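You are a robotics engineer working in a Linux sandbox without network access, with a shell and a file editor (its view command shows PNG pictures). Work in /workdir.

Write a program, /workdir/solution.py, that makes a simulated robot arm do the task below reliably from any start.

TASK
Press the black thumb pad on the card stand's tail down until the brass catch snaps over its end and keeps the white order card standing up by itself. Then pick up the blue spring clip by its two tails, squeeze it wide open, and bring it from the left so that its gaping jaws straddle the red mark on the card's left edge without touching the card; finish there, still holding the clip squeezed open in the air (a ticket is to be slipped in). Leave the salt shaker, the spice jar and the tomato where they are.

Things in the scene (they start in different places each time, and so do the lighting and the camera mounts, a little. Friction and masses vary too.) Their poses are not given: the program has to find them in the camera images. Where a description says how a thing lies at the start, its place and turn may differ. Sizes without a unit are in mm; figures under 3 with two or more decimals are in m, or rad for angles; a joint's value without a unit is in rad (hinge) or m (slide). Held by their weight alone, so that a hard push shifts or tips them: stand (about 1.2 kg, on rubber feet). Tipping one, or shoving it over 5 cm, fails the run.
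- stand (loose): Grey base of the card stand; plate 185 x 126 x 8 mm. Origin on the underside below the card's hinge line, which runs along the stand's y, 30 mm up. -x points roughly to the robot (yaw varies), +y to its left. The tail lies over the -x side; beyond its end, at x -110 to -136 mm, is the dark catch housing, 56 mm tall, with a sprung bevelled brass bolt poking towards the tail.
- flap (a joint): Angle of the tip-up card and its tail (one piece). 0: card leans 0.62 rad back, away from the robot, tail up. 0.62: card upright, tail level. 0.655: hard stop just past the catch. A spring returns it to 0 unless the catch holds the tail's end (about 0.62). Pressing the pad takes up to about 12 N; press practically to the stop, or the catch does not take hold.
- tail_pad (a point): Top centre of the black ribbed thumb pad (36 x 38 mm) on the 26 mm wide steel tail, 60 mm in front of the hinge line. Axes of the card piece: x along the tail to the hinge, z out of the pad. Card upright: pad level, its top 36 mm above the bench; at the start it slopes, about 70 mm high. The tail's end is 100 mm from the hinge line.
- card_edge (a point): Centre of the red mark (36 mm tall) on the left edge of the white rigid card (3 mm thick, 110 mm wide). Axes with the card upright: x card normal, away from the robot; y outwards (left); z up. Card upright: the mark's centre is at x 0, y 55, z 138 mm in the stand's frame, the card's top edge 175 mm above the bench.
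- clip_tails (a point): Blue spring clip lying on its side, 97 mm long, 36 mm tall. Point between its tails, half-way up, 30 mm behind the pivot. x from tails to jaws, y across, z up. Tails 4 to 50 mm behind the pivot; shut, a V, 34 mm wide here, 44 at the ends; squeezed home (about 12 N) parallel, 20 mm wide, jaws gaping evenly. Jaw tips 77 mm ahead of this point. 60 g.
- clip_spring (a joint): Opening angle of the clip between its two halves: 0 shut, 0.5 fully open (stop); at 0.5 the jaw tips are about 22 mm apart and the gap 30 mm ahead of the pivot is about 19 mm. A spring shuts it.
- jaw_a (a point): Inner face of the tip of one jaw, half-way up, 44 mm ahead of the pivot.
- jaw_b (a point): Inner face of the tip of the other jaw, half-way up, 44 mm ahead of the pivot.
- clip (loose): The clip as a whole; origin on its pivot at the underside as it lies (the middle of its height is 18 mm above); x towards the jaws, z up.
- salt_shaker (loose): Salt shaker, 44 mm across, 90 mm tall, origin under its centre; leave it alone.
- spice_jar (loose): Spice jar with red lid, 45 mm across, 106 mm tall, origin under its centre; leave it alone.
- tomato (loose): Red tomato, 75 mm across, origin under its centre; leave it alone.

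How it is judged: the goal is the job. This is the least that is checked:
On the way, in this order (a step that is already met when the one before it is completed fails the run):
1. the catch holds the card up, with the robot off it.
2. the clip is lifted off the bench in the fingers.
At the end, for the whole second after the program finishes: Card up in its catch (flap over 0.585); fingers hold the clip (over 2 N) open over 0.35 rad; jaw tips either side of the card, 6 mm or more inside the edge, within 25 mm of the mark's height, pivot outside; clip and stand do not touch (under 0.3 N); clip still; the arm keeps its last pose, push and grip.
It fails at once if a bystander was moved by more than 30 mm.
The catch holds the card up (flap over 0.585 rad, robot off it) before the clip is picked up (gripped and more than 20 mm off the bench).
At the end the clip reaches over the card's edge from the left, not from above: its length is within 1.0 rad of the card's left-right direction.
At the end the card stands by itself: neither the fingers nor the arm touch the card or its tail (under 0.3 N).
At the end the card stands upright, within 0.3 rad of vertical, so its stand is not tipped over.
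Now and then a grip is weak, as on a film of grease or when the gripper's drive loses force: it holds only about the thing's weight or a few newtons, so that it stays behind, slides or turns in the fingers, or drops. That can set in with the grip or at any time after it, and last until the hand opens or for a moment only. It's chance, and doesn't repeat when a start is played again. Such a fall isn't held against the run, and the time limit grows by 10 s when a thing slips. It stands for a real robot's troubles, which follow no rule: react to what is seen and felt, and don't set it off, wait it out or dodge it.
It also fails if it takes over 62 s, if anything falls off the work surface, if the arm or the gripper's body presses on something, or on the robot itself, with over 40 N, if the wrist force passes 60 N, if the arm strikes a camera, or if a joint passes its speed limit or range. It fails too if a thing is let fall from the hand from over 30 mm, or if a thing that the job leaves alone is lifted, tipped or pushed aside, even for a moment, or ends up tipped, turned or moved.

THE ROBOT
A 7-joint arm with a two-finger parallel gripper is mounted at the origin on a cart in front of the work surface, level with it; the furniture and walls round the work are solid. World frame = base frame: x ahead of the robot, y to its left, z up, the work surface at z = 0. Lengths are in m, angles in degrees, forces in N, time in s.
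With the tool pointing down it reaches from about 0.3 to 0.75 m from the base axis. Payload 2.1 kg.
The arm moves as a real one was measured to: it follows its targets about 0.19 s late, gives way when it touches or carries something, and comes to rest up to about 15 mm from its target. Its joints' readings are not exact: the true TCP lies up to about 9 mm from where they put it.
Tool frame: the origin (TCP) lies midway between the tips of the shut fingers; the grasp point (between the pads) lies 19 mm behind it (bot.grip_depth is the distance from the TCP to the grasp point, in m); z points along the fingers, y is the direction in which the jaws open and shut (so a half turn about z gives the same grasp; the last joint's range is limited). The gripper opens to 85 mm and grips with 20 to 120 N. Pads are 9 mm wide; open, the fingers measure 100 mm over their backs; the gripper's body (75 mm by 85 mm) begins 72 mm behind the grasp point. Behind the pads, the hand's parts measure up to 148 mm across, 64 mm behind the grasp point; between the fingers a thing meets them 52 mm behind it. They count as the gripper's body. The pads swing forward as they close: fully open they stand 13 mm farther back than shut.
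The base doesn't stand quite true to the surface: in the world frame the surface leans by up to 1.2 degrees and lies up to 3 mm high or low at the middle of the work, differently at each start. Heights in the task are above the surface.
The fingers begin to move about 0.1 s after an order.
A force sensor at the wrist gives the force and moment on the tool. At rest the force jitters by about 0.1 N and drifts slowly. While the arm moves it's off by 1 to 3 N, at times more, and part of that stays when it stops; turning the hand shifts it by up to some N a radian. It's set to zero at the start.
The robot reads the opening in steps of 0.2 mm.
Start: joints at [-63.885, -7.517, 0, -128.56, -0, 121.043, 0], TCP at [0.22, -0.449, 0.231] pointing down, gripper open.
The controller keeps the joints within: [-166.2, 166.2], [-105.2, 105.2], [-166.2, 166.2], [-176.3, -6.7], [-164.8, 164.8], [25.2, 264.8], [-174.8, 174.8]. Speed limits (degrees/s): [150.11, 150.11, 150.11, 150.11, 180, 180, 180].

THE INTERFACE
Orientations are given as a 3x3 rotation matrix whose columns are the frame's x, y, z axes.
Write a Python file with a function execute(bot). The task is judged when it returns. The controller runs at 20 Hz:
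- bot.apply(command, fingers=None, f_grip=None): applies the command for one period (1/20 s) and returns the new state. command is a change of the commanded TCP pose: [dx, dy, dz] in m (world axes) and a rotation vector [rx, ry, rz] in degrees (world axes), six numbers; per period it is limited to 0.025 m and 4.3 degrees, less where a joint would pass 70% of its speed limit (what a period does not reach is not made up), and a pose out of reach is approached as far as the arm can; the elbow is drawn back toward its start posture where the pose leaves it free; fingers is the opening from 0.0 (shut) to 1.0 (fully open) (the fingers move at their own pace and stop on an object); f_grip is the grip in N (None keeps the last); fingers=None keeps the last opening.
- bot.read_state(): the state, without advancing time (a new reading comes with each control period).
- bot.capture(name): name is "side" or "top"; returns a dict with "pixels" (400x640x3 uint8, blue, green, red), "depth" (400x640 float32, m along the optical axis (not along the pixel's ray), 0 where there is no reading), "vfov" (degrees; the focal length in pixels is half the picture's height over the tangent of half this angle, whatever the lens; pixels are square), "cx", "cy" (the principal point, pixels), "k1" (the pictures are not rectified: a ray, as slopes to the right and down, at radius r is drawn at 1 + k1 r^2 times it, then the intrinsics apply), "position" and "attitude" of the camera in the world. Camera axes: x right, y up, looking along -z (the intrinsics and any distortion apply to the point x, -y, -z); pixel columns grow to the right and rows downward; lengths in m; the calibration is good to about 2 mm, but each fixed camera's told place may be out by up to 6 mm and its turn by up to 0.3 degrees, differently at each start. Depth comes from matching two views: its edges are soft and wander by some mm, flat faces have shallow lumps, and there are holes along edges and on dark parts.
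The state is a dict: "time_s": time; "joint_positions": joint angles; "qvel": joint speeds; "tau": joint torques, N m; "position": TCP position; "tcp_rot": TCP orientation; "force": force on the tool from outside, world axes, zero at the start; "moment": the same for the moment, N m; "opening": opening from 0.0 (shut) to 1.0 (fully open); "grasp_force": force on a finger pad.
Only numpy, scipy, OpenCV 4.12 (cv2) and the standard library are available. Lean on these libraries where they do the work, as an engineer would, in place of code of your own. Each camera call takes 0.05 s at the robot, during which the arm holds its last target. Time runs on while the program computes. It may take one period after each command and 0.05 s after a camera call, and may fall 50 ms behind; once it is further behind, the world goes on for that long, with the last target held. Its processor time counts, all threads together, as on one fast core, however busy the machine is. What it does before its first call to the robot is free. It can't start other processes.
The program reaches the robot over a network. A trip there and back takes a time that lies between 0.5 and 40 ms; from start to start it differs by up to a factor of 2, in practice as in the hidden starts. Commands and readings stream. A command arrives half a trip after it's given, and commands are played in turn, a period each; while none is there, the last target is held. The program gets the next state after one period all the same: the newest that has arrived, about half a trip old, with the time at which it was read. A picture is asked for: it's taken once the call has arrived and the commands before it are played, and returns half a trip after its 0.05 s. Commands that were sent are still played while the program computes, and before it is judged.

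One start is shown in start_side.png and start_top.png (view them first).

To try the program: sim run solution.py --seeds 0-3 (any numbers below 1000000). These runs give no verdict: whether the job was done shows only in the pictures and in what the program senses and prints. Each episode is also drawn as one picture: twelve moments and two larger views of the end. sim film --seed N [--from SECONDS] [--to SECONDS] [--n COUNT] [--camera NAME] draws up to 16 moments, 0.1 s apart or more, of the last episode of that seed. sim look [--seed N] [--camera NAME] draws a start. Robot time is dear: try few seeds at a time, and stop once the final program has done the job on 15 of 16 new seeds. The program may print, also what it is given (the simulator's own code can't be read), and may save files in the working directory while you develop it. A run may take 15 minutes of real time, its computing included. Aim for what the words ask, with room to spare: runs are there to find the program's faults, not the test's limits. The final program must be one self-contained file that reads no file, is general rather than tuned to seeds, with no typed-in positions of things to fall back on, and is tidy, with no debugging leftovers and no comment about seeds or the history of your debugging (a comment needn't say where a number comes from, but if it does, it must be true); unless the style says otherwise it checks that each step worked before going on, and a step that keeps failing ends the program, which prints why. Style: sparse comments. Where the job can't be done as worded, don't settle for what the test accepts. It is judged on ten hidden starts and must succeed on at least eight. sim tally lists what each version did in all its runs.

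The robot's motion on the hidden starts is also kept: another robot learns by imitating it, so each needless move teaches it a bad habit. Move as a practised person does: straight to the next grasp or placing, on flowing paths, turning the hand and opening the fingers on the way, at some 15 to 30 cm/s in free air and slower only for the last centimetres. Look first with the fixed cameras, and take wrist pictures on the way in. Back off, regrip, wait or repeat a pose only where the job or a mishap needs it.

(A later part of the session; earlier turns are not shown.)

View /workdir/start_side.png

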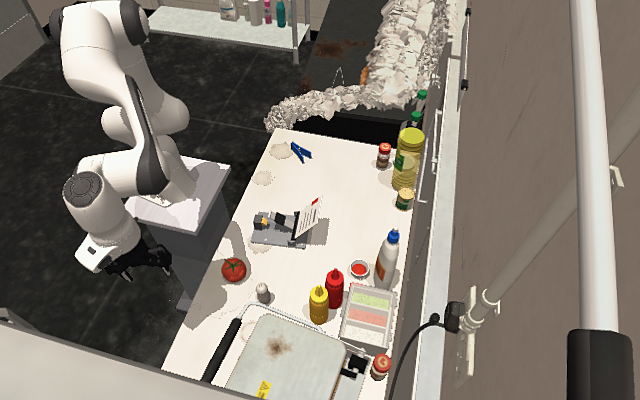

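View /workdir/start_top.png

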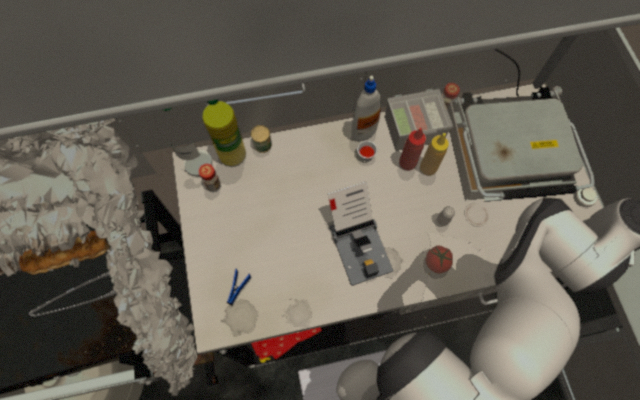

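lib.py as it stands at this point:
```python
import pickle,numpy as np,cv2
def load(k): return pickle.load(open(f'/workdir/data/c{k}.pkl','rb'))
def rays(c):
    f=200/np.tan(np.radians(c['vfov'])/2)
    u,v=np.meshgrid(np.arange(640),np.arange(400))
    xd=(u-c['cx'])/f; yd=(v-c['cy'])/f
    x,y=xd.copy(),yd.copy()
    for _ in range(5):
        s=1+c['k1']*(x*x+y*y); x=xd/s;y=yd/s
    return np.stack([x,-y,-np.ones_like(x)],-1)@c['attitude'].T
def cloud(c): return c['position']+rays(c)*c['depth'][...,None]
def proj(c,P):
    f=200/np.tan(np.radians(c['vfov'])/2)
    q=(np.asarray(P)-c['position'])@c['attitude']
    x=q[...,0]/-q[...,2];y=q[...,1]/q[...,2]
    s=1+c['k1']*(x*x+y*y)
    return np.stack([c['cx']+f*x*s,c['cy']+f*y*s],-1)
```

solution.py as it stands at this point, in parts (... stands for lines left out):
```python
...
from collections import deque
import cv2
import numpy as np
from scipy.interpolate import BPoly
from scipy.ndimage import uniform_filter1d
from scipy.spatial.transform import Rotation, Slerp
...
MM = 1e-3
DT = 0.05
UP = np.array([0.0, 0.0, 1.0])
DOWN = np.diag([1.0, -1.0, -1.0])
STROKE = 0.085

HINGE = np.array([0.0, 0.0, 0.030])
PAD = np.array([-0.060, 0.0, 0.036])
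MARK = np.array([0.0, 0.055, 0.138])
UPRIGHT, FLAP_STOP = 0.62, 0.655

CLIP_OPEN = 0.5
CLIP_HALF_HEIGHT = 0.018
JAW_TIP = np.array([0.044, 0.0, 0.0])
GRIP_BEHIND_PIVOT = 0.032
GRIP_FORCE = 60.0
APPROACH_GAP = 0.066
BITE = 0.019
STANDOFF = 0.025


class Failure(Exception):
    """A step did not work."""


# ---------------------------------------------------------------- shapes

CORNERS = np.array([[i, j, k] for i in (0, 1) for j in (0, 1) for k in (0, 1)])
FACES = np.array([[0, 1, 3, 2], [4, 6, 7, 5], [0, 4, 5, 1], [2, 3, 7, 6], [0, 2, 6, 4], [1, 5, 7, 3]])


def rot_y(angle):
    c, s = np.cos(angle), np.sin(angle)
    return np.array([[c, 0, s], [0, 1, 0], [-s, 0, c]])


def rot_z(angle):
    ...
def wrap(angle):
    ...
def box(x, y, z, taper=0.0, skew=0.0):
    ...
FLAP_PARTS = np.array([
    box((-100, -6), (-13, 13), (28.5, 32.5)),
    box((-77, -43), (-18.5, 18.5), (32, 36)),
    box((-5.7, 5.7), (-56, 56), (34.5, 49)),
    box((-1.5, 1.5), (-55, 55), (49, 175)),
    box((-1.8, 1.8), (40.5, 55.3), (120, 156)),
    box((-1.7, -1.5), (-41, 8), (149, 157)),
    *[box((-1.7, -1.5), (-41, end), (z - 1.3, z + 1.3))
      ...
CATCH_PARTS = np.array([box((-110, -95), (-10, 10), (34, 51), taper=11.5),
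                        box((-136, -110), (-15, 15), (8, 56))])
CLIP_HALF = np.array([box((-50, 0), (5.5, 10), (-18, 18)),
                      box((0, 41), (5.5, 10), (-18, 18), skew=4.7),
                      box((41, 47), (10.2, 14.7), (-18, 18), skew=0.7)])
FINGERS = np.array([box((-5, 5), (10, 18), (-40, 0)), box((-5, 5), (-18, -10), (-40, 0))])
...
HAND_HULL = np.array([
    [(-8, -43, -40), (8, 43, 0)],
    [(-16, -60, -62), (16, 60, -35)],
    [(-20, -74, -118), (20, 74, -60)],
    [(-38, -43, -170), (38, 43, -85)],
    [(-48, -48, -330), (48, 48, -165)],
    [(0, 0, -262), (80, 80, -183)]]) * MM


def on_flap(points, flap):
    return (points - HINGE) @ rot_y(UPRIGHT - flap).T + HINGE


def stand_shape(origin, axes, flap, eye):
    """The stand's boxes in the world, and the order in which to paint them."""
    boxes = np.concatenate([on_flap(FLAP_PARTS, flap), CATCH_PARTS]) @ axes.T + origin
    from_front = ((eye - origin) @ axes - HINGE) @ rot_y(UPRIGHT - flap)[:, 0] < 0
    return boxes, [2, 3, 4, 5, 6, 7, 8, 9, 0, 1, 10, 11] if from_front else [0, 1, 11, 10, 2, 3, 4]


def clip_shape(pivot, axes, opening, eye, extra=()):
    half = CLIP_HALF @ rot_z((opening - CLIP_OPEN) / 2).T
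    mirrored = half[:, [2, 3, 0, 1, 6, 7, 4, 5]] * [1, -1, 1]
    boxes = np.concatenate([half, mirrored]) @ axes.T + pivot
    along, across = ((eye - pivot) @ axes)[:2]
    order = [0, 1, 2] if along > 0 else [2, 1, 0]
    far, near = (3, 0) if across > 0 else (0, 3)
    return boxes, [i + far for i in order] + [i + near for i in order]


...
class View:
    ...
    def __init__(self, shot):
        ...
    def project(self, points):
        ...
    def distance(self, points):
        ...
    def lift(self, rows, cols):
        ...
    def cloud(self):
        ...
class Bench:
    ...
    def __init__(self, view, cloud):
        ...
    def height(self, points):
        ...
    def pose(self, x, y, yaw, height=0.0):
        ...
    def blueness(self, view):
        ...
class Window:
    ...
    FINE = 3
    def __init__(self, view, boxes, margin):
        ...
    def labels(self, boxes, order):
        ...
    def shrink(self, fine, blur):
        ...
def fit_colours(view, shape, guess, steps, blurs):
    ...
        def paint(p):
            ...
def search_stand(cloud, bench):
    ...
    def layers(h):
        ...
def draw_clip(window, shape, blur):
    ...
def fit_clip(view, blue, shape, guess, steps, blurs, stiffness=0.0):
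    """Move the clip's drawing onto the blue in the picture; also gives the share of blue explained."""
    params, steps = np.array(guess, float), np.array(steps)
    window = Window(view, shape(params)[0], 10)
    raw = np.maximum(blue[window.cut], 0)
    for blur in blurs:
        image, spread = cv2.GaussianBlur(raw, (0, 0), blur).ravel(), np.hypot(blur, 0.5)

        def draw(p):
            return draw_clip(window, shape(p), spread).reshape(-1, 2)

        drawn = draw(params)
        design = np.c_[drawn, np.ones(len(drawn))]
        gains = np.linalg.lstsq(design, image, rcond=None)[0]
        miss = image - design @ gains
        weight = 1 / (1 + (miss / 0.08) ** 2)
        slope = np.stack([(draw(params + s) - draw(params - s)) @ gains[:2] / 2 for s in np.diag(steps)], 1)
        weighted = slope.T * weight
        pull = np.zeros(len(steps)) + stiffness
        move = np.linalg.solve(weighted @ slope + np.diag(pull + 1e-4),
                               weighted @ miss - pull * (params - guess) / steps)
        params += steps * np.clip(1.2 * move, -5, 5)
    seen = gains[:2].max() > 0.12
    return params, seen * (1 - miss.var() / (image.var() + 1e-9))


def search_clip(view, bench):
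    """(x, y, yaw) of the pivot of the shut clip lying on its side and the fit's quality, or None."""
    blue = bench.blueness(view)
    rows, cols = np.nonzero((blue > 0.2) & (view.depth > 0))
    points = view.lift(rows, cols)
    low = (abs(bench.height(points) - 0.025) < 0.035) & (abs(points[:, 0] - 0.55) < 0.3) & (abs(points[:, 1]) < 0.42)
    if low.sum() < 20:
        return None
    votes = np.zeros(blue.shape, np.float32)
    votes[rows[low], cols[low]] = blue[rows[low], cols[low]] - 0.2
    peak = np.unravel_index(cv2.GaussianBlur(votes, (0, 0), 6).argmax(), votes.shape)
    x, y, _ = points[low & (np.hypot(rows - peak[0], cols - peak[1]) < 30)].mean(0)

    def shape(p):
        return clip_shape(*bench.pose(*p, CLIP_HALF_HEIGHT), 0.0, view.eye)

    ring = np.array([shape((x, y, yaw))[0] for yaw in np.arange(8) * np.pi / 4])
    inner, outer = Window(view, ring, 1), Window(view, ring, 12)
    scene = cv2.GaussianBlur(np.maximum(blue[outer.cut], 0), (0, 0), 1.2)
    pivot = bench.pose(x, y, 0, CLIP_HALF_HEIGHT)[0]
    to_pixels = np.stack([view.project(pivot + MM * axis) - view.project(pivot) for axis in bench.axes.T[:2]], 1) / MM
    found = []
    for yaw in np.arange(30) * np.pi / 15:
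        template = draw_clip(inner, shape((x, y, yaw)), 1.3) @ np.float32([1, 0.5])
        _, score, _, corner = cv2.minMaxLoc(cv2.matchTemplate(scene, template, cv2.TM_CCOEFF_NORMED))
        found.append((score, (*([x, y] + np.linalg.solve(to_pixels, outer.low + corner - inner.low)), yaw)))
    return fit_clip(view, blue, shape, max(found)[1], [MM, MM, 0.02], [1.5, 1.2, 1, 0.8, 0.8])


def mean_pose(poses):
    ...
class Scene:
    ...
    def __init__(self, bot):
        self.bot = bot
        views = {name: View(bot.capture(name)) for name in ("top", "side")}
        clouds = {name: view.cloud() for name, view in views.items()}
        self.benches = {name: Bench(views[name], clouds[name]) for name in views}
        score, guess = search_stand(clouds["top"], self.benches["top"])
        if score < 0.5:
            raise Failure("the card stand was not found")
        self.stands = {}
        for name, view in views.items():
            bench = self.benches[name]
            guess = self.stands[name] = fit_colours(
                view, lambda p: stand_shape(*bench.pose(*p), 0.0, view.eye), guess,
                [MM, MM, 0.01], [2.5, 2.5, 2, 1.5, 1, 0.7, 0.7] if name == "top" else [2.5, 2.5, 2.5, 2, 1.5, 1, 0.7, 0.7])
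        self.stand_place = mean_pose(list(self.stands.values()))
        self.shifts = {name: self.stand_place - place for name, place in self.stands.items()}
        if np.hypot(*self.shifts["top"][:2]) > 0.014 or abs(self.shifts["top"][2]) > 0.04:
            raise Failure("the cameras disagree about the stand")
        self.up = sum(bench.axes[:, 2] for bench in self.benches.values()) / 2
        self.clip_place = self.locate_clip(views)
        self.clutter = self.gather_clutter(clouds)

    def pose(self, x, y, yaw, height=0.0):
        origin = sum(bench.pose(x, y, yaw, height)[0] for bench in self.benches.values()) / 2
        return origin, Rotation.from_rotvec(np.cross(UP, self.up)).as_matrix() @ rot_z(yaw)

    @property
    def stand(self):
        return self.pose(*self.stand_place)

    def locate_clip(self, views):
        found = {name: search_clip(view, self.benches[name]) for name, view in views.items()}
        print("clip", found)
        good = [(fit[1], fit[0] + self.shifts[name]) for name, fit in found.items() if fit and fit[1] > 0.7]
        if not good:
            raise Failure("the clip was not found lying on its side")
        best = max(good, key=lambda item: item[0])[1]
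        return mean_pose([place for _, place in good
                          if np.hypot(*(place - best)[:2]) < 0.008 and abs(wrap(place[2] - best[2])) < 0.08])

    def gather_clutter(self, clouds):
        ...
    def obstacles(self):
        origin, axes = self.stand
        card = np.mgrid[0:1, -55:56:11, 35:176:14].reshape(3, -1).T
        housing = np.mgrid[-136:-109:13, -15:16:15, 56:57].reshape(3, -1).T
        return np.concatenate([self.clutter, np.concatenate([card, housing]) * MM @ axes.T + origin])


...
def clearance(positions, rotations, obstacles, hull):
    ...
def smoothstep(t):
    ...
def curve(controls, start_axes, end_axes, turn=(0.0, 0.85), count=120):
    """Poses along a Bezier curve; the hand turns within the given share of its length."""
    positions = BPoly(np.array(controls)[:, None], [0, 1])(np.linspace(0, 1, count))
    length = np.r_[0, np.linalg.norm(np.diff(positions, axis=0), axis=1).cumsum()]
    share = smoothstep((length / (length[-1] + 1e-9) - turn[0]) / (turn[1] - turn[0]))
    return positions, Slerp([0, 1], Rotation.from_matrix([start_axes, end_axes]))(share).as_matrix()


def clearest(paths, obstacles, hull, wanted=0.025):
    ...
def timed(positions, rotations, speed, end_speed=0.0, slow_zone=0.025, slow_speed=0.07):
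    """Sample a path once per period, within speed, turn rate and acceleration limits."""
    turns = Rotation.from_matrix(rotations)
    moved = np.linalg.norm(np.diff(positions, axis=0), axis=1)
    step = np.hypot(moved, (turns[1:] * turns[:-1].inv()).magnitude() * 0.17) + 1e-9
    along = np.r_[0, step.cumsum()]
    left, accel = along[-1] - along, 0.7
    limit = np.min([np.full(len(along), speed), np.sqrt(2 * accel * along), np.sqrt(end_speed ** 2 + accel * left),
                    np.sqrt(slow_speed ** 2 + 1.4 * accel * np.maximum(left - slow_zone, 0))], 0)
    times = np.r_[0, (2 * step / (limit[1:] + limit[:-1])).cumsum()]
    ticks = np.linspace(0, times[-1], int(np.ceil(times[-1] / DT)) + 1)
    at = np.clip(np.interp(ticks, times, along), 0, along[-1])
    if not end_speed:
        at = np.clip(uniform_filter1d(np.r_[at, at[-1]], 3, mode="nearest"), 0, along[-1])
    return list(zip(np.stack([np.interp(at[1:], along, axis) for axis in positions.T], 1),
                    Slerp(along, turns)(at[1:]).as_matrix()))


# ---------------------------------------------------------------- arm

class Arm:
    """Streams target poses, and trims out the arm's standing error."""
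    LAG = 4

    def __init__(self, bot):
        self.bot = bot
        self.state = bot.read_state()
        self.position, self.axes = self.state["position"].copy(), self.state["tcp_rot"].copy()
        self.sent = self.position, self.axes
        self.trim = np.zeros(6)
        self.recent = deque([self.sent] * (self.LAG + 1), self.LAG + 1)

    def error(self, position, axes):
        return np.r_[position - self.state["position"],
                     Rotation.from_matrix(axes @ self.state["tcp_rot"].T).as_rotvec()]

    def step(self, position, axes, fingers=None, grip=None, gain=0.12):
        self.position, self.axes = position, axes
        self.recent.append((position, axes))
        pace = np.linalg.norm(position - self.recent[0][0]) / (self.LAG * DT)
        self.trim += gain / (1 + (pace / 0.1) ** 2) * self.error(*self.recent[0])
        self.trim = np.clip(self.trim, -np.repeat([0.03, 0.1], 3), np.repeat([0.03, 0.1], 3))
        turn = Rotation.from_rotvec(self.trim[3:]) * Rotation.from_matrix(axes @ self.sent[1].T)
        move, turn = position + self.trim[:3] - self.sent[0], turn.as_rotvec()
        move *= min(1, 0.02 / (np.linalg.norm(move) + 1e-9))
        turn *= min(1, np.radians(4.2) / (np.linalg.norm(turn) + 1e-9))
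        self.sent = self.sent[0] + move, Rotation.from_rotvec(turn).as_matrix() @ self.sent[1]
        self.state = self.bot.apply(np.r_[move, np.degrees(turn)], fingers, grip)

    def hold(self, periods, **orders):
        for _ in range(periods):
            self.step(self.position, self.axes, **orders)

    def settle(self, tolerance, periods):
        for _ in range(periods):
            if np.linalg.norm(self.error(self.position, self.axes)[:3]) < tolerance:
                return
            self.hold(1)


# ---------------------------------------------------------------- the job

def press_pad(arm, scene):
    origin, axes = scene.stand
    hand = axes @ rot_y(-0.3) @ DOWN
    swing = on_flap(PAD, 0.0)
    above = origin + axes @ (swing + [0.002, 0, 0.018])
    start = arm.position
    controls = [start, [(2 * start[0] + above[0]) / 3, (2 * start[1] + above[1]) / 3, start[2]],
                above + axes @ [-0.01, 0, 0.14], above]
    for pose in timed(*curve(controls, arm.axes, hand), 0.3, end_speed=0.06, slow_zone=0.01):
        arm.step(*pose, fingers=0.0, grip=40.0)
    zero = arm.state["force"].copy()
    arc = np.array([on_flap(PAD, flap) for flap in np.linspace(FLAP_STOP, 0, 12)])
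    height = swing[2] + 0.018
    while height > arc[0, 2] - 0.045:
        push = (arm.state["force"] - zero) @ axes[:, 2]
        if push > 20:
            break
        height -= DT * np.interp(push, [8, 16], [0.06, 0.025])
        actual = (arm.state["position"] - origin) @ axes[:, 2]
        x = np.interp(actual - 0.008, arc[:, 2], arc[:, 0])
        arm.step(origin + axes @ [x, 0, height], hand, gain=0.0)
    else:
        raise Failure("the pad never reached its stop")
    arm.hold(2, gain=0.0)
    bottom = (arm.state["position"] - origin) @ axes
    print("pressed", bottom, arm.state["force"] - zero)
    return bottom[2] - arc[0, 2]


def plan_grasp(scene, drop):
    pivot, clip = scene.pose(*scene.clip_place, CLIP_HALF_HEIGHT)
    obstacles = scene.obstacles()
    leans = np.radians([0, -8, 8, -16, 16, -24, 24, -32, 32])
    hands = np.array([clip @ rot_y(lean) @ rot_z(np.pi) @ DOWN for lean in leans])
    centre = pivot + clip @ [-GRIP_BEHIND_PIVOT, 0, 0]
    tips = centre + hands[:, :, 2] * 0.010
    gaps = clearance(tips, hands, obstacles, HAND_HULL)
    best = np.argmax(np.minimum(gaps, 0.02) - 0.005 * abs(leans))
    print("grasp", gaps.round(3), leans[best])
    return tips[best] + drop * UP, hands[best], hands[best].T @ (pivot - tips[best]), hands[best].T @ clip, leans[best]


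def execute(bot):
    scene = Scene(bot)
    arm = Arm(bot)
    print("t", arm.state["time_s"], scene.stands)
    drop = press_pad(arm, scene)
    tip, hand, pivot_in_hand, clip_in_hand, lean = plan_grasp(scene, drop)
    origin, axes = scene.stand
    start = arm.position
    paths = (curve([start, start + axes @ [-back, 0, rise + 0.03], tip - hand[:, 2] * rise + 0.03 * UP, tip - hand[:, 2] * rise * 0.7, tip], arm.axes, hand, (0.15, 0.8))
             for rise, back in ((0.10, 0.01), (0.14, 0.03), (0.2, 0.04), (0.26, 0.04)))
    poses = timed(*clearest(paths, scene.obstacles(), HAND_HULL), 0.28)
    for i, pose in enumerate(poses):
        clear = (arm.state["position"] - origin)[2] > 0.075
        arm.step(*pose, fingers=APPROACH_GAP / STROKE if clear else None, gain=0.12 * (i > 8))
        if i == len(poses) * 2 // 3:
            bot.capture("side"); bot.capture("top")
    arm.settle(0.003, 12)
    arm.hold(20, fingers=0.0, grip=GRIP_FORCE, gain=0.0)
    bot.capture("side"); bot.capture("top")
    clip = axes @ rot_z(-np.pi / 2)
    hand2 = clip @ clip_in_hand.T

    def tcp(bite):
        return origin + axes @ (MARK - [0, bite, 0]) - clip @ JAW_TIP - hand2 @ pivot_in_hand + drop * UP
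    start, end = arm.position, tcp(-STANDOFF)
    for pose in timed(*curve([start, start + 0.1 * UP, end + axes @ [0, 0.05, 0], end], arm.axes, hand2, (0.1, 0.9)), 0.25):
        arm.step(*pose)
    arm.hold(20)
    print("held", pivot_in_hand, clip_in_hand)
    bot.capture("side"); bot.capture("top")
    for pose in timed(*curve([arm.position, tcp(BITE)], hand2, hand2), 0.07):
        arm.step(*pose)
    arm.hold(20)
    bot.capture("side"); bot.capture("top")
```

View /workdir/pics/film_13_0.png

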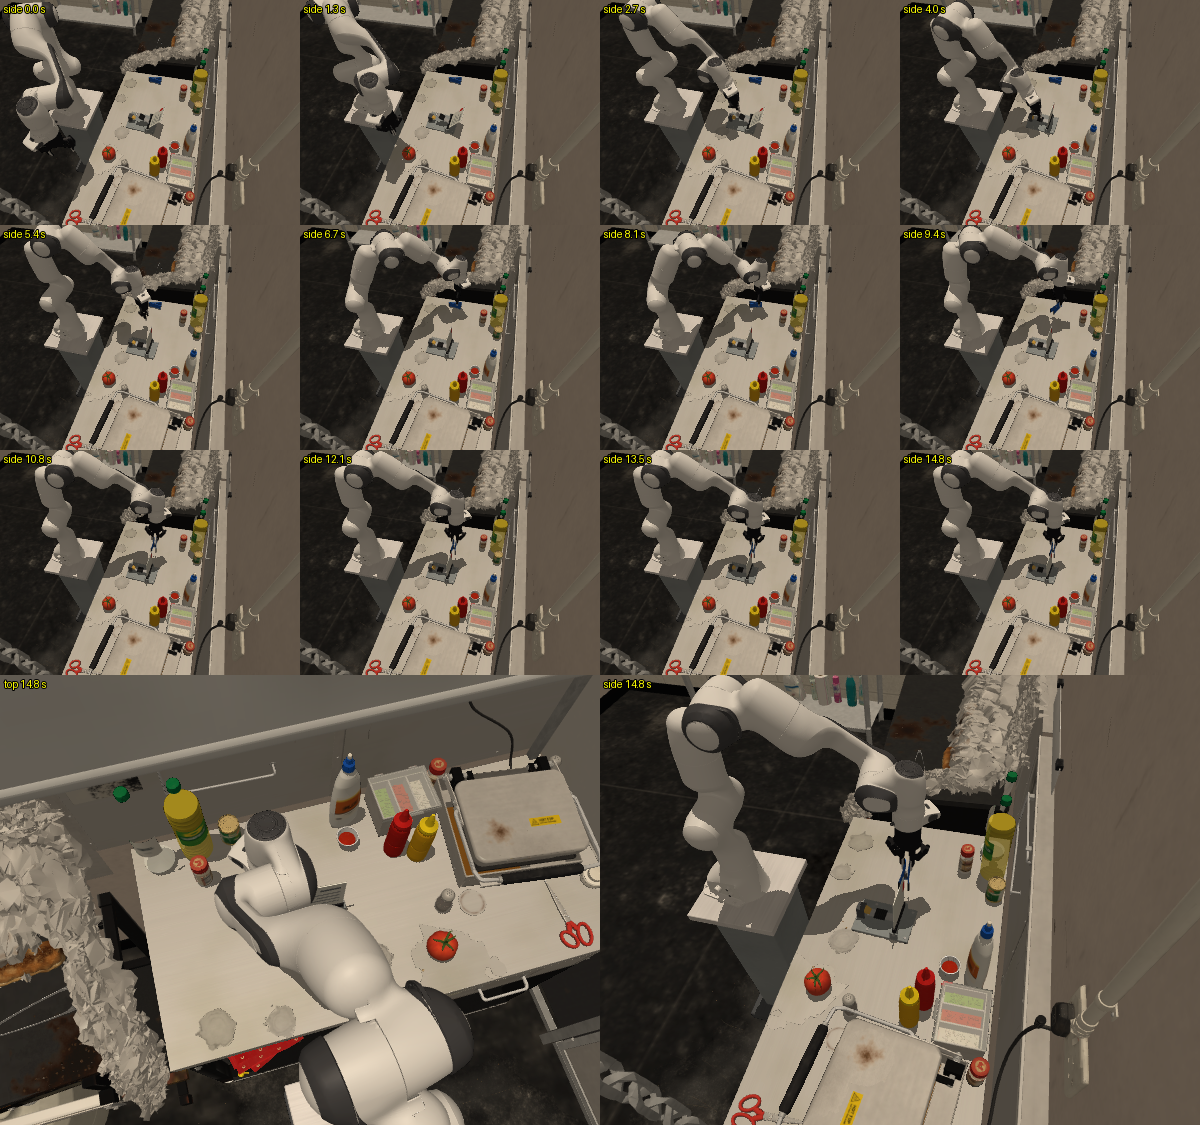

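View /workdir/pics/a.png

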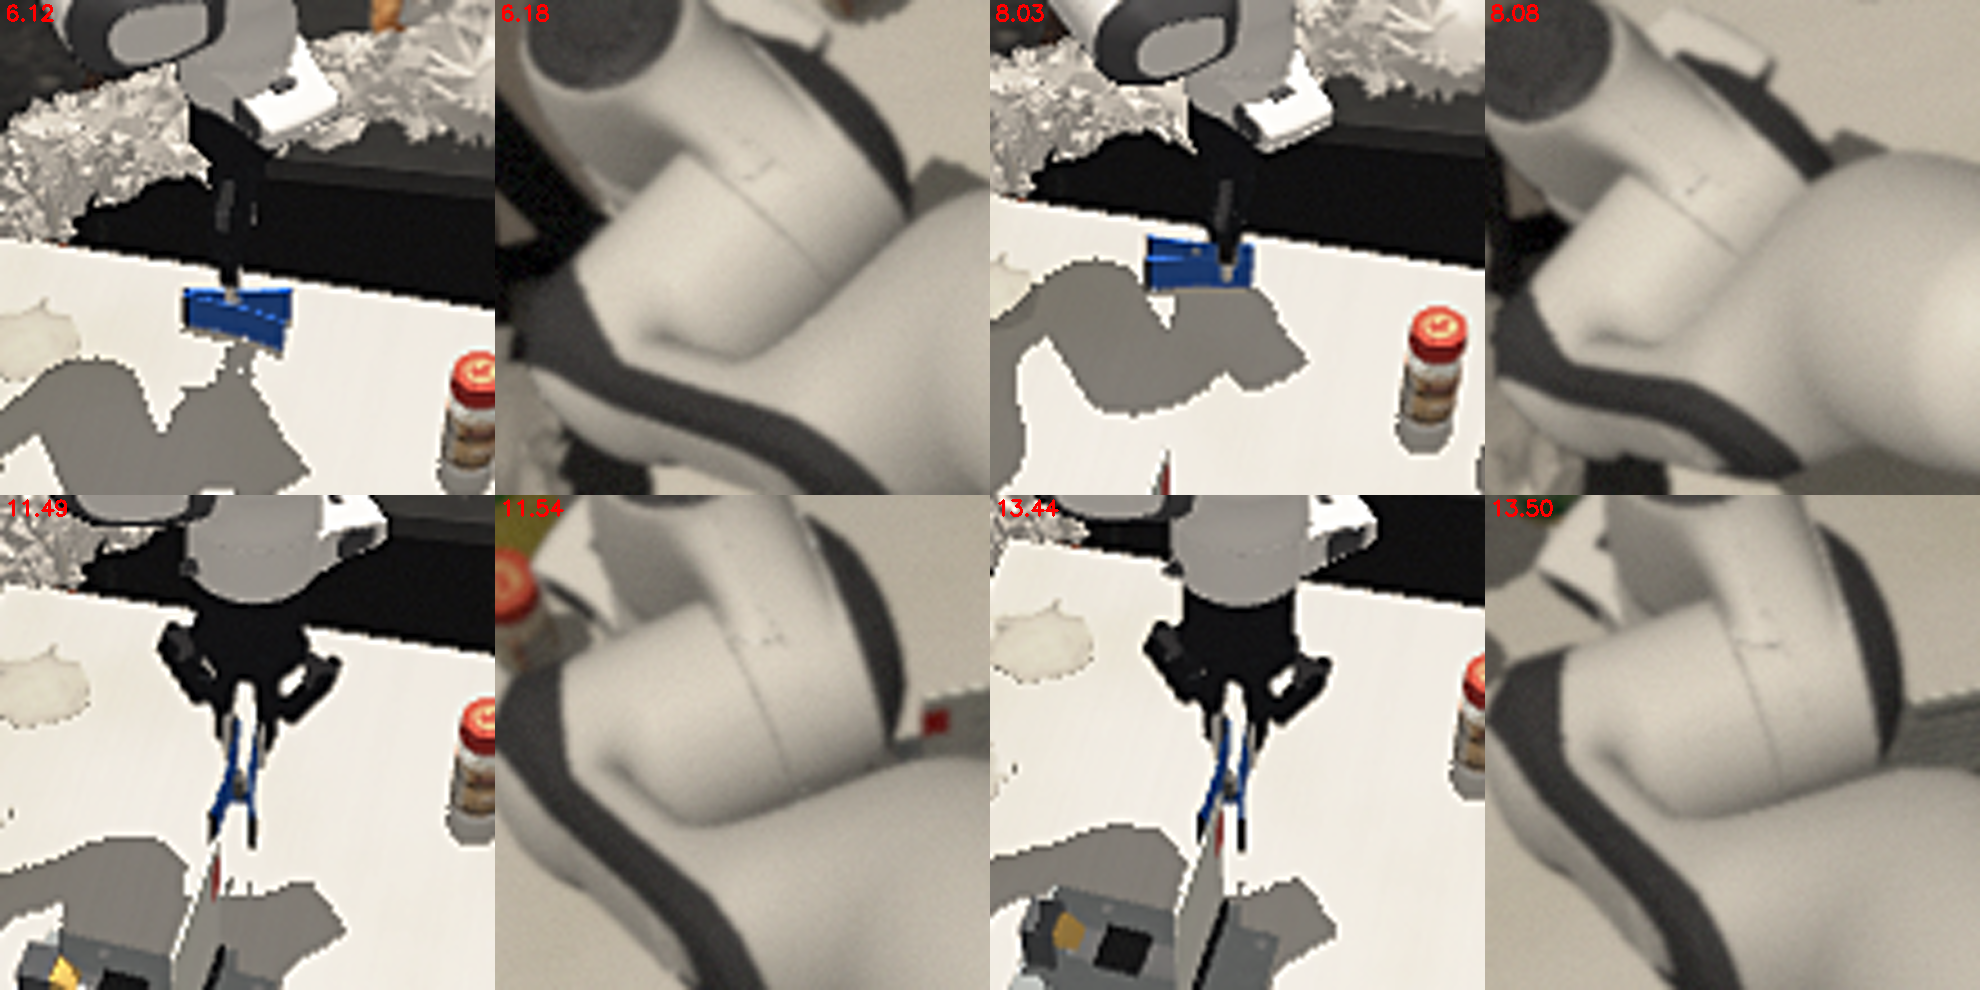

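```bash
cd /workdir; python3 - <<'E'
s=open('solution.py').read()
def rep(a,b):
    global s
    assert s.count(a)==1,a
    s=s.replace(a,b)
def between(a,b,new):
    global s
    i=s.index(a); j=s.index(b,i) if b else len(s)
    s=s[:i]+new+s[j:]
between('CLIP_OPEN = 0.5','# -----','''CLIP_OPEN = 0.5
CLIP_HALF_HEIGHT = 0.018
JAW_TIP = np.array([0.044, 0.0, 0.0])
PINCH = np.array([-0.033, 0.0, 0.0])
TIP_PAST_PINCH = 0.009
GRIP_FORCE = 60.0
APPROACH_GAP = 0.062
BITE = 0.020
STANDOFF = 0.028


class Failure(Exception):
    """A step did not work, and the job ends."""


class Slip(Exception):
    """The clip is not held as it should be."""


''')
rep('def rot_y(angle):','''def rot_x(angle):
    c, s = np.cos(angle), np.sin(angle)
    return np.array([[1, 0, 0], [0, c, -s], [0, s, c]])


def rot_y(angle):''')
rep('def box(x','''def heading(axes):
    return np.arctan2(axes[1, 0], axes[0, 0])


def box(x''')
between('FINGERS = ','def on_flap','''CLIP_PIN = box((-4, 4), (-5, 5), (-17, 17))
FINGERS = np.array([box((-5, 5), (10, 17), (-45, 0)), box((-5, 5), (-17, -10), (-45, 0))])

# Clearance hull of the part-open hand in the tool frame, as pairs of low and high corners.
HAND_HULL = np.array([
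    [(-7, -39, -35), (7, 39, 0)],
    [(-13, -51, -52), (13, 51, -35)],
    [(-15, -64, -80), (15, 64, -50)],
    [(-18, -70, -118), (18, 70, -78)],
    [(-38, -43, -170), (38, 43, -85)],
    [(-48, -48, -330), (48, 48, -165)],
    [(0, 0, -262), (82, 56, -183)],
    [(0, 0, -262), (56, 82, -183)]]) * MM


''')
between('def clip_shape','# -----','''def clip_shape(pivot, axes, opening, eye):
    """The clip's boxes in the world (two halves, then the pin), and the order in which to paint them."""
    half = CLIP_HALF @ rot_z((opening - CLIP_OPEN) / 2).T
    mirrored = half[:, [2, 3, 0, 1, 6, 7, 4, 5]] * [1, -1, 1]
    boxes = np.concatenate([half, mirrored, [CLIP_PIN]]) @ axes.T + pivot
    along, across = ((eye - pivot) @ axes)[:2]
    order = [0, 1, 2] if along > 0 else [2, 1, 0]
    far, near = (3, 0) if across > 0 else (0, 3)
    return boxes, [i + far for i in order] + [6] + [i + near for i in order]


def held_clip_shape(pivot, axes, hand, card, eye):
    """The open clip with what may hide parts of it: the fingers and the card."""
    boxes, order = clip_shape(pivot, axes, CLIP_OPEN, eye)
    fingers = FINGERS @ hand.T + pivot + axes @ PINCH + hand[:, 2] * TIP_PAST_PINCH
    far, near = (8, 7) if (eye - pivot) @ hand[:, 1] > 0 else (7, 8)
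    return np.concatenate([boxes, fingers, [card]]), [far, *order[:4], 9, *order[4:], near]


''')
rep("window = Window(view, shape(params)[0], 10)","window = Window(view, shape(params)[0][:6], 12)")
rep('''guess,
                [MM, MM, 0.01], [2.5, 2.5, 2, 1.5, 1, 0.7, 0.7] if name == "top" else [2.5, 2.5, 2.5, 2, 1.5, 1, 0.7, 0.7])''','''guess,
                [MM, MM, 0.01], [2.5, 2.5, 2.5, 2, 1.5, 1, 0.7, 0.7])''')
rep('''        self.clip_place = self.locate_clip(views)
''','''        self.clip_place = self.locate_clip(views)
        if self.clip_place is None:
            raise Failure("the clip was not found")
''')
rep('''        print("clip", found)
''','')
rep('''            raise Failure("the clip was not found lying on its side")
''','''            return None
''')
rep("    def locate_clip(self, views):\n",'''    def look(self, *names):
        return {name: View(self.bot.capture(name)) for name in names}

    def locate_clip(self, views):
''')
rep('views = {name: View(bot.capture(name)) for name in ("top", "side")}','views = self.look("top", "side")')
rep('''        return np.concatenate([self.clutter, np.concatenate([card, housing]) * MM @ axes.T + origin])
''','''        tail = np.mgrid[-100:1:20, -15:16:30, 36:37].reshape(3, -1).T
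        return np.concatenate([self.clutter, np.concatenate([card, housing, tail]) * MM @ axes.T + origin])

    def card_leans(self):
        """Whether the side camera finds a surface where the card rests when it is not caught."""
        view = self.look("side")["side"]
        origin, axes = self.benches["side"].pose(*self.stands["side"])
        face = np.mgrid[0:1, -35:36:10, 105:156:10].reshape(3, -1).T * MM
        points = on_flap(face, 0.0) @ axes.T + origin
        cols, rows = view.project(points).round().astype(int).T
        return np.mean(abs(view.depth[rows, cols] - view.distance(points)) < 0.02) > 0.4

    def refit_stand(self, view):
        """Update the stand's place in the side camera; gives the flap's angle."""
        bench = self.benches["side"]
        fit = fit_colours(view, lambda p: stand_shape(*bench.pose(*p[:3]), p[3], view.eye),
                          [*self.stands["side"], UPRIGHT], [MM, MM, 0.01, 0.015], [1.5, 1, 0.7, 0.7])
        print("refit", fit[:3] - self.stands["side"], fit[3])
        self.stands["side"] = fit[:3]
        self.stand_place = fit[:3] + self.shifts["side"]
        return fit[3]

    def measure_held_clip(self, view, pivot, axes, hand):
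        """The held clip's pose relative to the stand, both from the side camera, so that its pose error cancels."""
        bench = self.benches["side"]
        (origin, frame), (seen_origin, seen_frame) = self.stand, bench.pose(*self.stands["side"])
        turn = seen_frame @ frame.T
        pinch, axes, hand = seen_origin + turn @ (pivot + axes @ PINCH - origin), turn @ axes, turn @ hand
        card, blue = FLAP_PARTS[3] @ seen_frame.T + seen_origin, bench.blueness(view)

        def pose(p):
            turned = axes @ rot_y(p[2]) @ rot_z(p[3])
            return pinch + seen_frame[:, :2] @ p[:2] - turned @ PINCH, turned

        def fit(pitch):
            return fit_clip(view, blue, lambda p: held_clip_shape(*pose(p), hand, card, view.eye), [0, 0, pitch, 0],
                            [MM, 1.5 * MM, 0.04, 0.02], [3, 3, 2, 1.5, 1, 0.8, 0.8], stiffness=[0, 0, 0.004, 0.01])

        params, quality = fit(0.0)
        if quality < 0.85:
            params, quality = max([(params, quality), fit(0.5), fit(1.0)], key=lambda item: item[1])
        print("held", params, quality)
        if quality < 0.7 or np.hypot(*params[:2]) > 0.028:
            raise Slip("the clip is not seen where the hand should hold it")
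        pivot, axes = pose(params)
        return origin + turn.T @ (pivot - seen_origin), turn.T @ axes
''')
rep('''    return positions, Slerp([0, 1], Rotation.from_matrix([start_axes, end_axes]))(share).as_matrix()
''','''    # Headings are blended unwrapped, which keeps the last joint off its limits.
    first, last = heading(start_axes), heading(end_axes)
    tilt = Slerp([0, 1], Rotation.from_matrix([rot_z(-first) @ start_axes, rot_z(-last) @ end_axes]))(share)
    return positions, (Rotation.from_rotvec(np.outer(first + share * (last - first), UP)) * tilt).as_matrix()
''')
rep(".magnitude() * 0.17)",".magnitude() * 0.2)")
between('class Arm:',None,'''class Arm:
    """Streams target poses, with feedback against the arm's sag and friction."""
    LAG = 4
    TRIM_LIMIT = np.repeat([0.025, 0.08], 3)

    def __init__(self, bot):
        self.bot = bot
        self.state = bot.read_state()
        self.sent = self.state["position"].copy(), self.state["tcp_rot"].copy()
        self.trim = np.zeros(6)
        self.forces = deque([self.state["force"]], 4)
        self.restart()

    def restart(self):
        """Plan on from where the hand really is."""
        self.position, self.axes = self.state["position"].copy(), self.state["tcp_rot"].copy()
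        self.recent = deque([(self.position, self.axes)] * (self.LAG + 1), self.LAG + 1)

    @property
    def gap(self):
        return self.state["opening"] * STROKE

    def error(self, position, axes):
        return np.r_[position - self.state["position"],
                     Rotation.from_matrix(axes @ self.state["tcp_rot"].T).as_rotvec()]

    def step(self, position, axes, fingers=None, grip=None, yielding=False):
        """One period. When yielding, height and turn get no feedback, so that the arm stays soft in contact."""
        self.position, self.axes = position, axes
        self.recent.append((position, axes))
        pace = np.linalg.norm(position - self.recent[0][0]) / (self.LAG * DT)
        error = self.error(*self.recent[0]) * ([1, 1, 0, 0, 0, 0] if yielding else [1, 1, 1, 0.5, 0.5, 0.5])
        self.trim = np.clip(self.trim + 0.2 / (1 + (pace / 0.12) ** 2) * error, -self.TRIM_LIMIT, self.TRIM_LIMIT)
        offset = self.trim + 0.6 * np.clip(error, -self.TRIM_LIMIT / 2, self.TRIM_LIMIT / 2)
        move = position + offset[:3] - self.sent[0]
        turn = (Rotation.from_rotvec(offset[3:]) * Rotation.from_matrix(axes @ self.sent[1].T)).as_rotvec()
        move *= min(1, 0.02 / (np.linalg.norm(move) + 1e-9))
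        turn *= min(1, np.radians(4.2) / (np.linalg.norm(turn) + 1e-9))
        self.sent = self.sent[0] + move, Rotation.from_rotvec(turn).as_matrix() @ self.sent[1]
        self.state = self.bot.apply(np.r_[move, np.degrees(turn)], fingers, grip)
        self.forces.append(self.state["force"])

    def hold(self, **orders):
        self.step(self.position, self.axes, **orders)

    def within(self, tolerance):
        return np.linalg.norm(self.error(self.position, self.axes)[:3]) < tolerance


# ---------------------------------------------------------------- the job

class Job:
    def __init__(self, bot):
        self.scene = Scene(bot)
        self.obstacles = self.scene.obstacles()
        self.plan_grasp(DOWN)
        self.arm = Arm(bot)
        self.height_bias = 0.0
        self.pivot_in_hand = self.clip_in_hand = None

    def run(self):
        for attempt in range(3):
            self.press_pad(extra_force=5.0 * attempt)
            if self.reach_for_clip(check_catch=True):
                break
            print("the catch did not take hold")
        else:
            raise Failure("the catch does not hold the card")
        for attempt in range(4):
            try:
                if attempt:
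                    self.recover()
                self.squeeze()
                self.carry()
                self.straddle()
                return
            except Slip as slip:
                print(f"at {self.arm.state['time_s']:.1f} s: {slip}")
        raise Failure("the clip keeps slipping")

    def press_pad(self, extra_force):
        arm, (origin, axes) = self.arm, self.scene.stand
        hand = axes @ rot_y(-0.3) @ DOWN  # leaning away from the rising card
        arc = np.array([on_flap(PAD - [0.003, 0, 0], flap) for flap in np.linspace(FLAP_STOP, 0, 12)])
        stop, height = arc[0, 2], arc[-1, 2] + 0.02
        start, above = arm.position, origin + axes @ [arc[-1, 0], 0, height]
        ahead = start + (above - start) * [1, 1, 0] / 3
        path = curve([start, ahead, above + axes @ [-0.01, 0, 0.14], above], arm.axes, hand)
        for pose in timed(*path, 0.3, end_speed=0.07, slow_zone=0.005):
            arm.step(*pose, fingers=0.0, grip=40.0)
        zero, firm = np.mean(arm.forces, 0), 0
        while firm < 2:
            push = (arm.state["force"] - zero) @ axes[:, 2]
            actual = (arm.state["position"] - origin) @ axes[:, 2]
            # The bolt resists about 10 mm above the stop, so it takes more force to be believed there.
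            firm = firm + 1 if push > extra_force + np.interp(actual - stop, [0.003, 0.009], [19, 27]) else 0
            height -= 0.0 if firm else DT * np.interp(push, [8, 16], [0.07, 0.04])
            if height < stop - 0.07 or actual < stop - 0.018:
                raise Failure("the finger did not meet the pad's stop")
            x = np.interp(actual - 0.008, arc[:, 2], arc[:, 0])
            arm.step(origin + axes @ [x, 0, height], hand, yielding=True)
        self.height_bias = np.clip(actual - stop, -0.009, 0.009)
        print("pressed", actual - stop, push)
        arm.restart()

    def plan_grasp(self, present):
        """The most upright grasp on the tails that keeps the hand clear of the things around."""
        scene = self.scene
        pivot, clip = scene.pose(*scene.clip_place, CLIP_HALF_HEIGHT)
        origin, axes = scene.stand
        x, y, _ = (pivot + clip @ PINCH - origin) @ axes
        if -0.15 < x < 0.055 and abs(y) < 0.075:
            pivot = pivot + 0.008 * UP
        options = []
        for half_turn in (np.pi, 0.0):
            at_clip = wrap(scene.clip_place[2] + half_turn)
            at_card = wrap(scene.stand_place[2] - np.pi / 2 + half_turn)
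            turning = abs(at_clip - heading(present)) + abs(at_card - at_clip)
            options.append((turning + 10 * (abs(at_clip - np.arctan2(pivot[1], pivot[0])) > 2.5), half_turn))
        facing = rot_z(min(options)[1]) @ DOWN
        tilts = np.radians([(roll, lean) for roll in (0, -9, 9, -18, 18) for lean in (0, -10, 10, -20, 20, -30)])
        hands = np.array([clip @ rot_x(roll) @ rot_y(lean) @ facing for roll, lean in tilts])
        raised = np.outer(abs(np.sin(tilts[:, 0])) * 0.028, UP)
        tips = pivot + clip @ PINCH + hands[:, :, 2] * TIP_PAST_PINCH + raised
        gaps = clearance(tips, hands, self.obstacles, HAND_HULL)
        best = np.argmax(np.minimum(gaps, 0.018) - abs(tilts) @ [0.012, 0.006])
        print("grasp", gaps[0], gaps[best], np.degrees(tilts[best]))
        if gaps[best] < 0.002:
            raise Failure("there is no room for the hand round the clip's tails")
        self.grasp = tips[best], hands[best]
        self.lying = pivot, clip
        self.clip_in_hand = (rot_y(tilts[best, 1]) @ facing).T

    def reach_for_clip(self, check_catch=False):
        """Move to the grasp; gives False if the card is seen to have fallen back."""
        arm, (origin, axes) = self.arm, self.scene.stand
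        start, hand = arm.position, self.grasp[1]
        tip = self.grasp[0] + self.height_bias * UP
        back = -hand[:, 2]

        def paths():
            for top, swerve in ((0.11, 0.0), (0.15, 0.03), (0.21, 0.04), (0.28, 0.04)):
                rise = max(top - start[2], 0.0) * UP
                yield curve([start, start + 0.6 * rise, start + 1.2 * rise - swerve * axes[:, 0],
                             tip + back * (top + 0.02), tip + back * 0.7 * top, tip], arm.axes, hand, (0.12, 0.8))

        poses = timed(*clearest(paths(), self.obstacles, HAND_HULL), 0.28)
        for pose in poses:
            local = (arm.state["position"] - origin) @ axes
            arm.step(*pose, fingers=APPROACH_GAP / STROKE if local[2] > 0.06 or not check_catch else None)
            if check_catch and (local[1] > 0.085 or pose is poses[-1]):
                if self.scene.card_leans():
                    return False
                check_catch = False
            if local[2] < 0.06 and pose[0][2] < 0.05 and arm.forces[-1][2] - arm.forces[0][2] > 8 and not check_catch:
                raise Slip("the fingers came down on something")
        for _ in range(15):
            if arm.within(0.004):
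                break
            arm.hold()
        return True

    def grip_is_firm(self):
        return 0.011 < self.arm.gap < 0.0225 and self.arm.state["grasp_force"] > 0.4 * GRIP_FORCE

    def squeeze(self):
        arm, firm = self.arm, 0
        for _ in range(24):
            arm.hold(fingers=0.0, grip=GRIP_FORCE, yielding=arm.gap < 0.045)
            firm = firm + 1 if self.grip_is_firm() else 0
            if firm == 2:
                break
        pivot, clip = self.lying
        tip, hand = arm.state["position"] - self.height_bias * UP, arm.state["tcp_rot"]
        pinch = (hand.T @ (pivot + clip @ PINCH - tip)) * [1, 0, 1]  # the fingers centre the clip
        self.pivot_in_hand = pinch - self.clip_in_hand @ PINCH
        if firm < 2:
            raise Slip(f"no firm grip (gap {arm.gap / MM:.0f} mm, {arm.state['grasp_force']:.0f} N)")

    def held_pose(self):
        """Pivot and axes of the clip in the hand."""
        tip, hand = self.arm.state["position"], self.arm.state["tcp_rot"]
        return tip - self.height_bias * UP + hand @ self.pivot_in_hand, hand @ self.clip_in_hand

    def jaw_miss(self):
        """Where the point between the jaw tips is, from the mark, in the stand's axes."""
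        (pivot, clip), (origin, axes) = self.held_pose(), self.scene.stand
        return (pivot + clip @ JAW_TIP - origin) @ axes - MARK

    def pose_at_card(self, bite):
        """Hand pose that puts the jaw tips `bite` inside the card's edge, with the clip as level as may be."""
        origin, axes = self.scene.stand
        along, _, down = self.clip_in_hand[2]
        lean = np.arctan2(-along, -down)
        clip = axes @ rot_z(-np.pi / 2) @ rot_y(np.clip(lean, -0.6, 0.14) - lean)
        hand = clip @ self.clip_in_hand.T
        jaws = origin + axes @ (MARK - [0, bite, 0])
        return jaws - clip @ JAW_TIP - hand @ self.pivot_in_hand + self.height_bias * UP, hand

    def loaded_hull(self):
        corners = box((-50, 47), (-16, 16), (-18, 18)) @ self.clip_in_hand.T + self.pivot_in_hand
        return np.concatenate([HAND_HULL, [[corners.min(0), corners.max(0)]]])

    def move_clip(self, poses, tolerance):
        """Follow the poses and come to rest, feeling for the grip all the way."""
        arm, weak = self.arm, 0
        for i in range(len(poses) + 16):
            arm.step(*poses[min(i, len(poses) - 1)])
            weak = 0 if self.grip_is_firm() else weak + 1
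            if weak == 2:
                raise Slip(f"the grip gave way (gap {arm.gap / MM:.0f} mm, {arm.state['grasp_force']:.0f} N)")
            if i > len(poses) + 1 and not weak and arm.within(tolerance):
                return

    def carry(self):
        arm, axes = self.arm, self.scene.stand[1]
        start, (end, hand) = arm.position, self.pose_at_card(-STANDOFF)
        rise = max(end[2] - start[2], 0.0)
        paths = (curve([start, start + (0.8 * rise + lift) * UP, end + axes @ [0, wide, lift], end],
                       arm.axes, hand, (0.12, 0.92))
                 for lift, wide in ((0, 0.035), (0, 0.08), (0.06, 0.08), (0.14, 0.08), (0.24, 0.1)))
        path = clearest(paths, self.obstacles, self.loaded_hull())
        self.move_clip(timed(*path, 0.27, slow_zone=0.0), 0.004)

    def see_clip(self, view):
        arm = self.arm
        tip, hand = arm.state["position"] - self.height_bias * UP, arm.state["tcp_rot"]
        pivot, clip = self.scene.measure_held_clip(view, *self.held_pose(), hand)
        self.pivot_in_hand, self.clip_in_hand = hand.T @ (pivot - tip), hand.T @ clip
        if abs(self.clip_in_hand[2, 0]) > 0.8:
            raise Slip("the clip has turned in the fingers")

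    def side_view(self):
        view = self.scene.look("side")["side"]
        self.arm.state = self.arm.bot.read_state()
        return view

    def straddle(self):
        arm, axes = self.arm, self.scene.stand[1]
        view = self.side_view()
        flap = self.scene.refit_stand(view)
        if abs(flap - UPRIGHT) > 0.1:
            raise Failure("the card no longer stands upright")
        self.see_clip(view)
        print("miss", self.jaw_miss())
        end, hand = self.pose_at_card(BITE)
        lined_up = self.pose_at_card(-0.016)[0]
        path = curve([arm.position, lined_up, lined_up, lined_up, end], arm.axes, hand, (0.0, 0.5))
        self.move_clip(timed(*path, 0.07, slow_speed=0.05), 0.003)
        for _ in range(3):
            self.see_clip(self.side_view())
            across, outwards, upwards = self.jaw_miss() + [0, BITE, 0]
            print("miss", self.jaw_miss())
            if abs(across) < 0.003 and abs(outwards) < 0.007 and abs(upwards) < 0.012 and self.grip_is_firm():
                return
            end, hand = self.pose_at_card(BITE)
            self.move_clip(timed(*curve([arm.position, end], arm.axes, hand), 0.04), 0.0015)
        raise Failure("the jaws do not come to rest astride the mark")

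    def recover(self):
        for _ in range(30):
            self.arm.hold()
        self.scene.look("side", "top")
        raise Failure("no recovery")


def execute(bot):
    try:
        Job(bot).run()
        print("done: the card is latched and the open clip straddles the mark")
    except Failure as failure:
        print(f"stopped: {failure}")
''')
rep("self.pivot_in_hand = self.clip_in_hand = None","self.pivot_in_hand = None")
open('solution.py','w').write(s)
E
cat > t2.py <<'E'
from solution import *; from lib import load; import time
class B:
    def __init__(s,k): s.d=load(k)
    def capture(s,n): return s.d[n]
    def read_state(s): return s.d['s']
np.set_printoptions(precision=4,suppress=True)
for k in range(12):
    t=time.process_time();s=Job(B(k));t=time.process_time()-t
import pickle,glob
log,shots=pickle.load(open('logs/0.0894_0.1279.pkl','rb'))
j=Job(B(0)); sc=j.scene
for i in (6,8):
    v=View(shots[i][1]);st=shots[i][2];t=time.process_time()
    if i==6: sc.refit_stand(v)
    print(time.process_time()-t)
    j.arm.state=st
    if i==6: j.pivot_in_hand=np.array([-.036,0,.002])
    print(j.jaw_miss()); j.see_clip(v);print(j.jaw_miss(),time.process_time()-t)
E
export OMP_NUM_THREADS=1 OPENBLAS_NUM_THREADS=1; python3 t2.py
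```

```text
grasp 0.038818605 0.038818605 [0. 0.]
grasp 0.03739716 0.03739716 [0. 0.]
grasp 0.07390045 0.07390045 [0. 0.]
grasp 0.11049685 0.11049685 [0. 0.]
grasp 0.030558929 0.030558929 [0. 0.]
grasp 1.0 1.0 [0. 0.]
grasp 0.0 0.007080533 [-18.   0.]
grasp 0.07333536 0.07333536 [0. 0.]
grasp 0.108163066 0.108163066 [0. 0.]
grasp 0.14066474 0.14066474 [0. 0.]
grasp 0.01395236 0.034108903 [ 0. 10.]
grasp 0.11162713 0.11162713 [0. 0.]
grasp 0.038818605 0.038818605 [0. 0.]
refit [0.0007 0.0005 0.0147] 0.6239894224906847
0.02167795200000011
[-0.0016  0.0197 -0.0004]
held [-0.004   0.0101 -0.0276  0.0681] 0.8095089392261471
[-0.0004  0.03    0.0017] 0.08119399500000046
9.490000003609111e-07
[ 0.0006 -0.0151  0.0016]
held [-0.0001 -0.0013 -0.0045  0.0384] 0.8909945676944692
[ 0.0034 -0.0162  0.002 ] 0.020544133000000464
```

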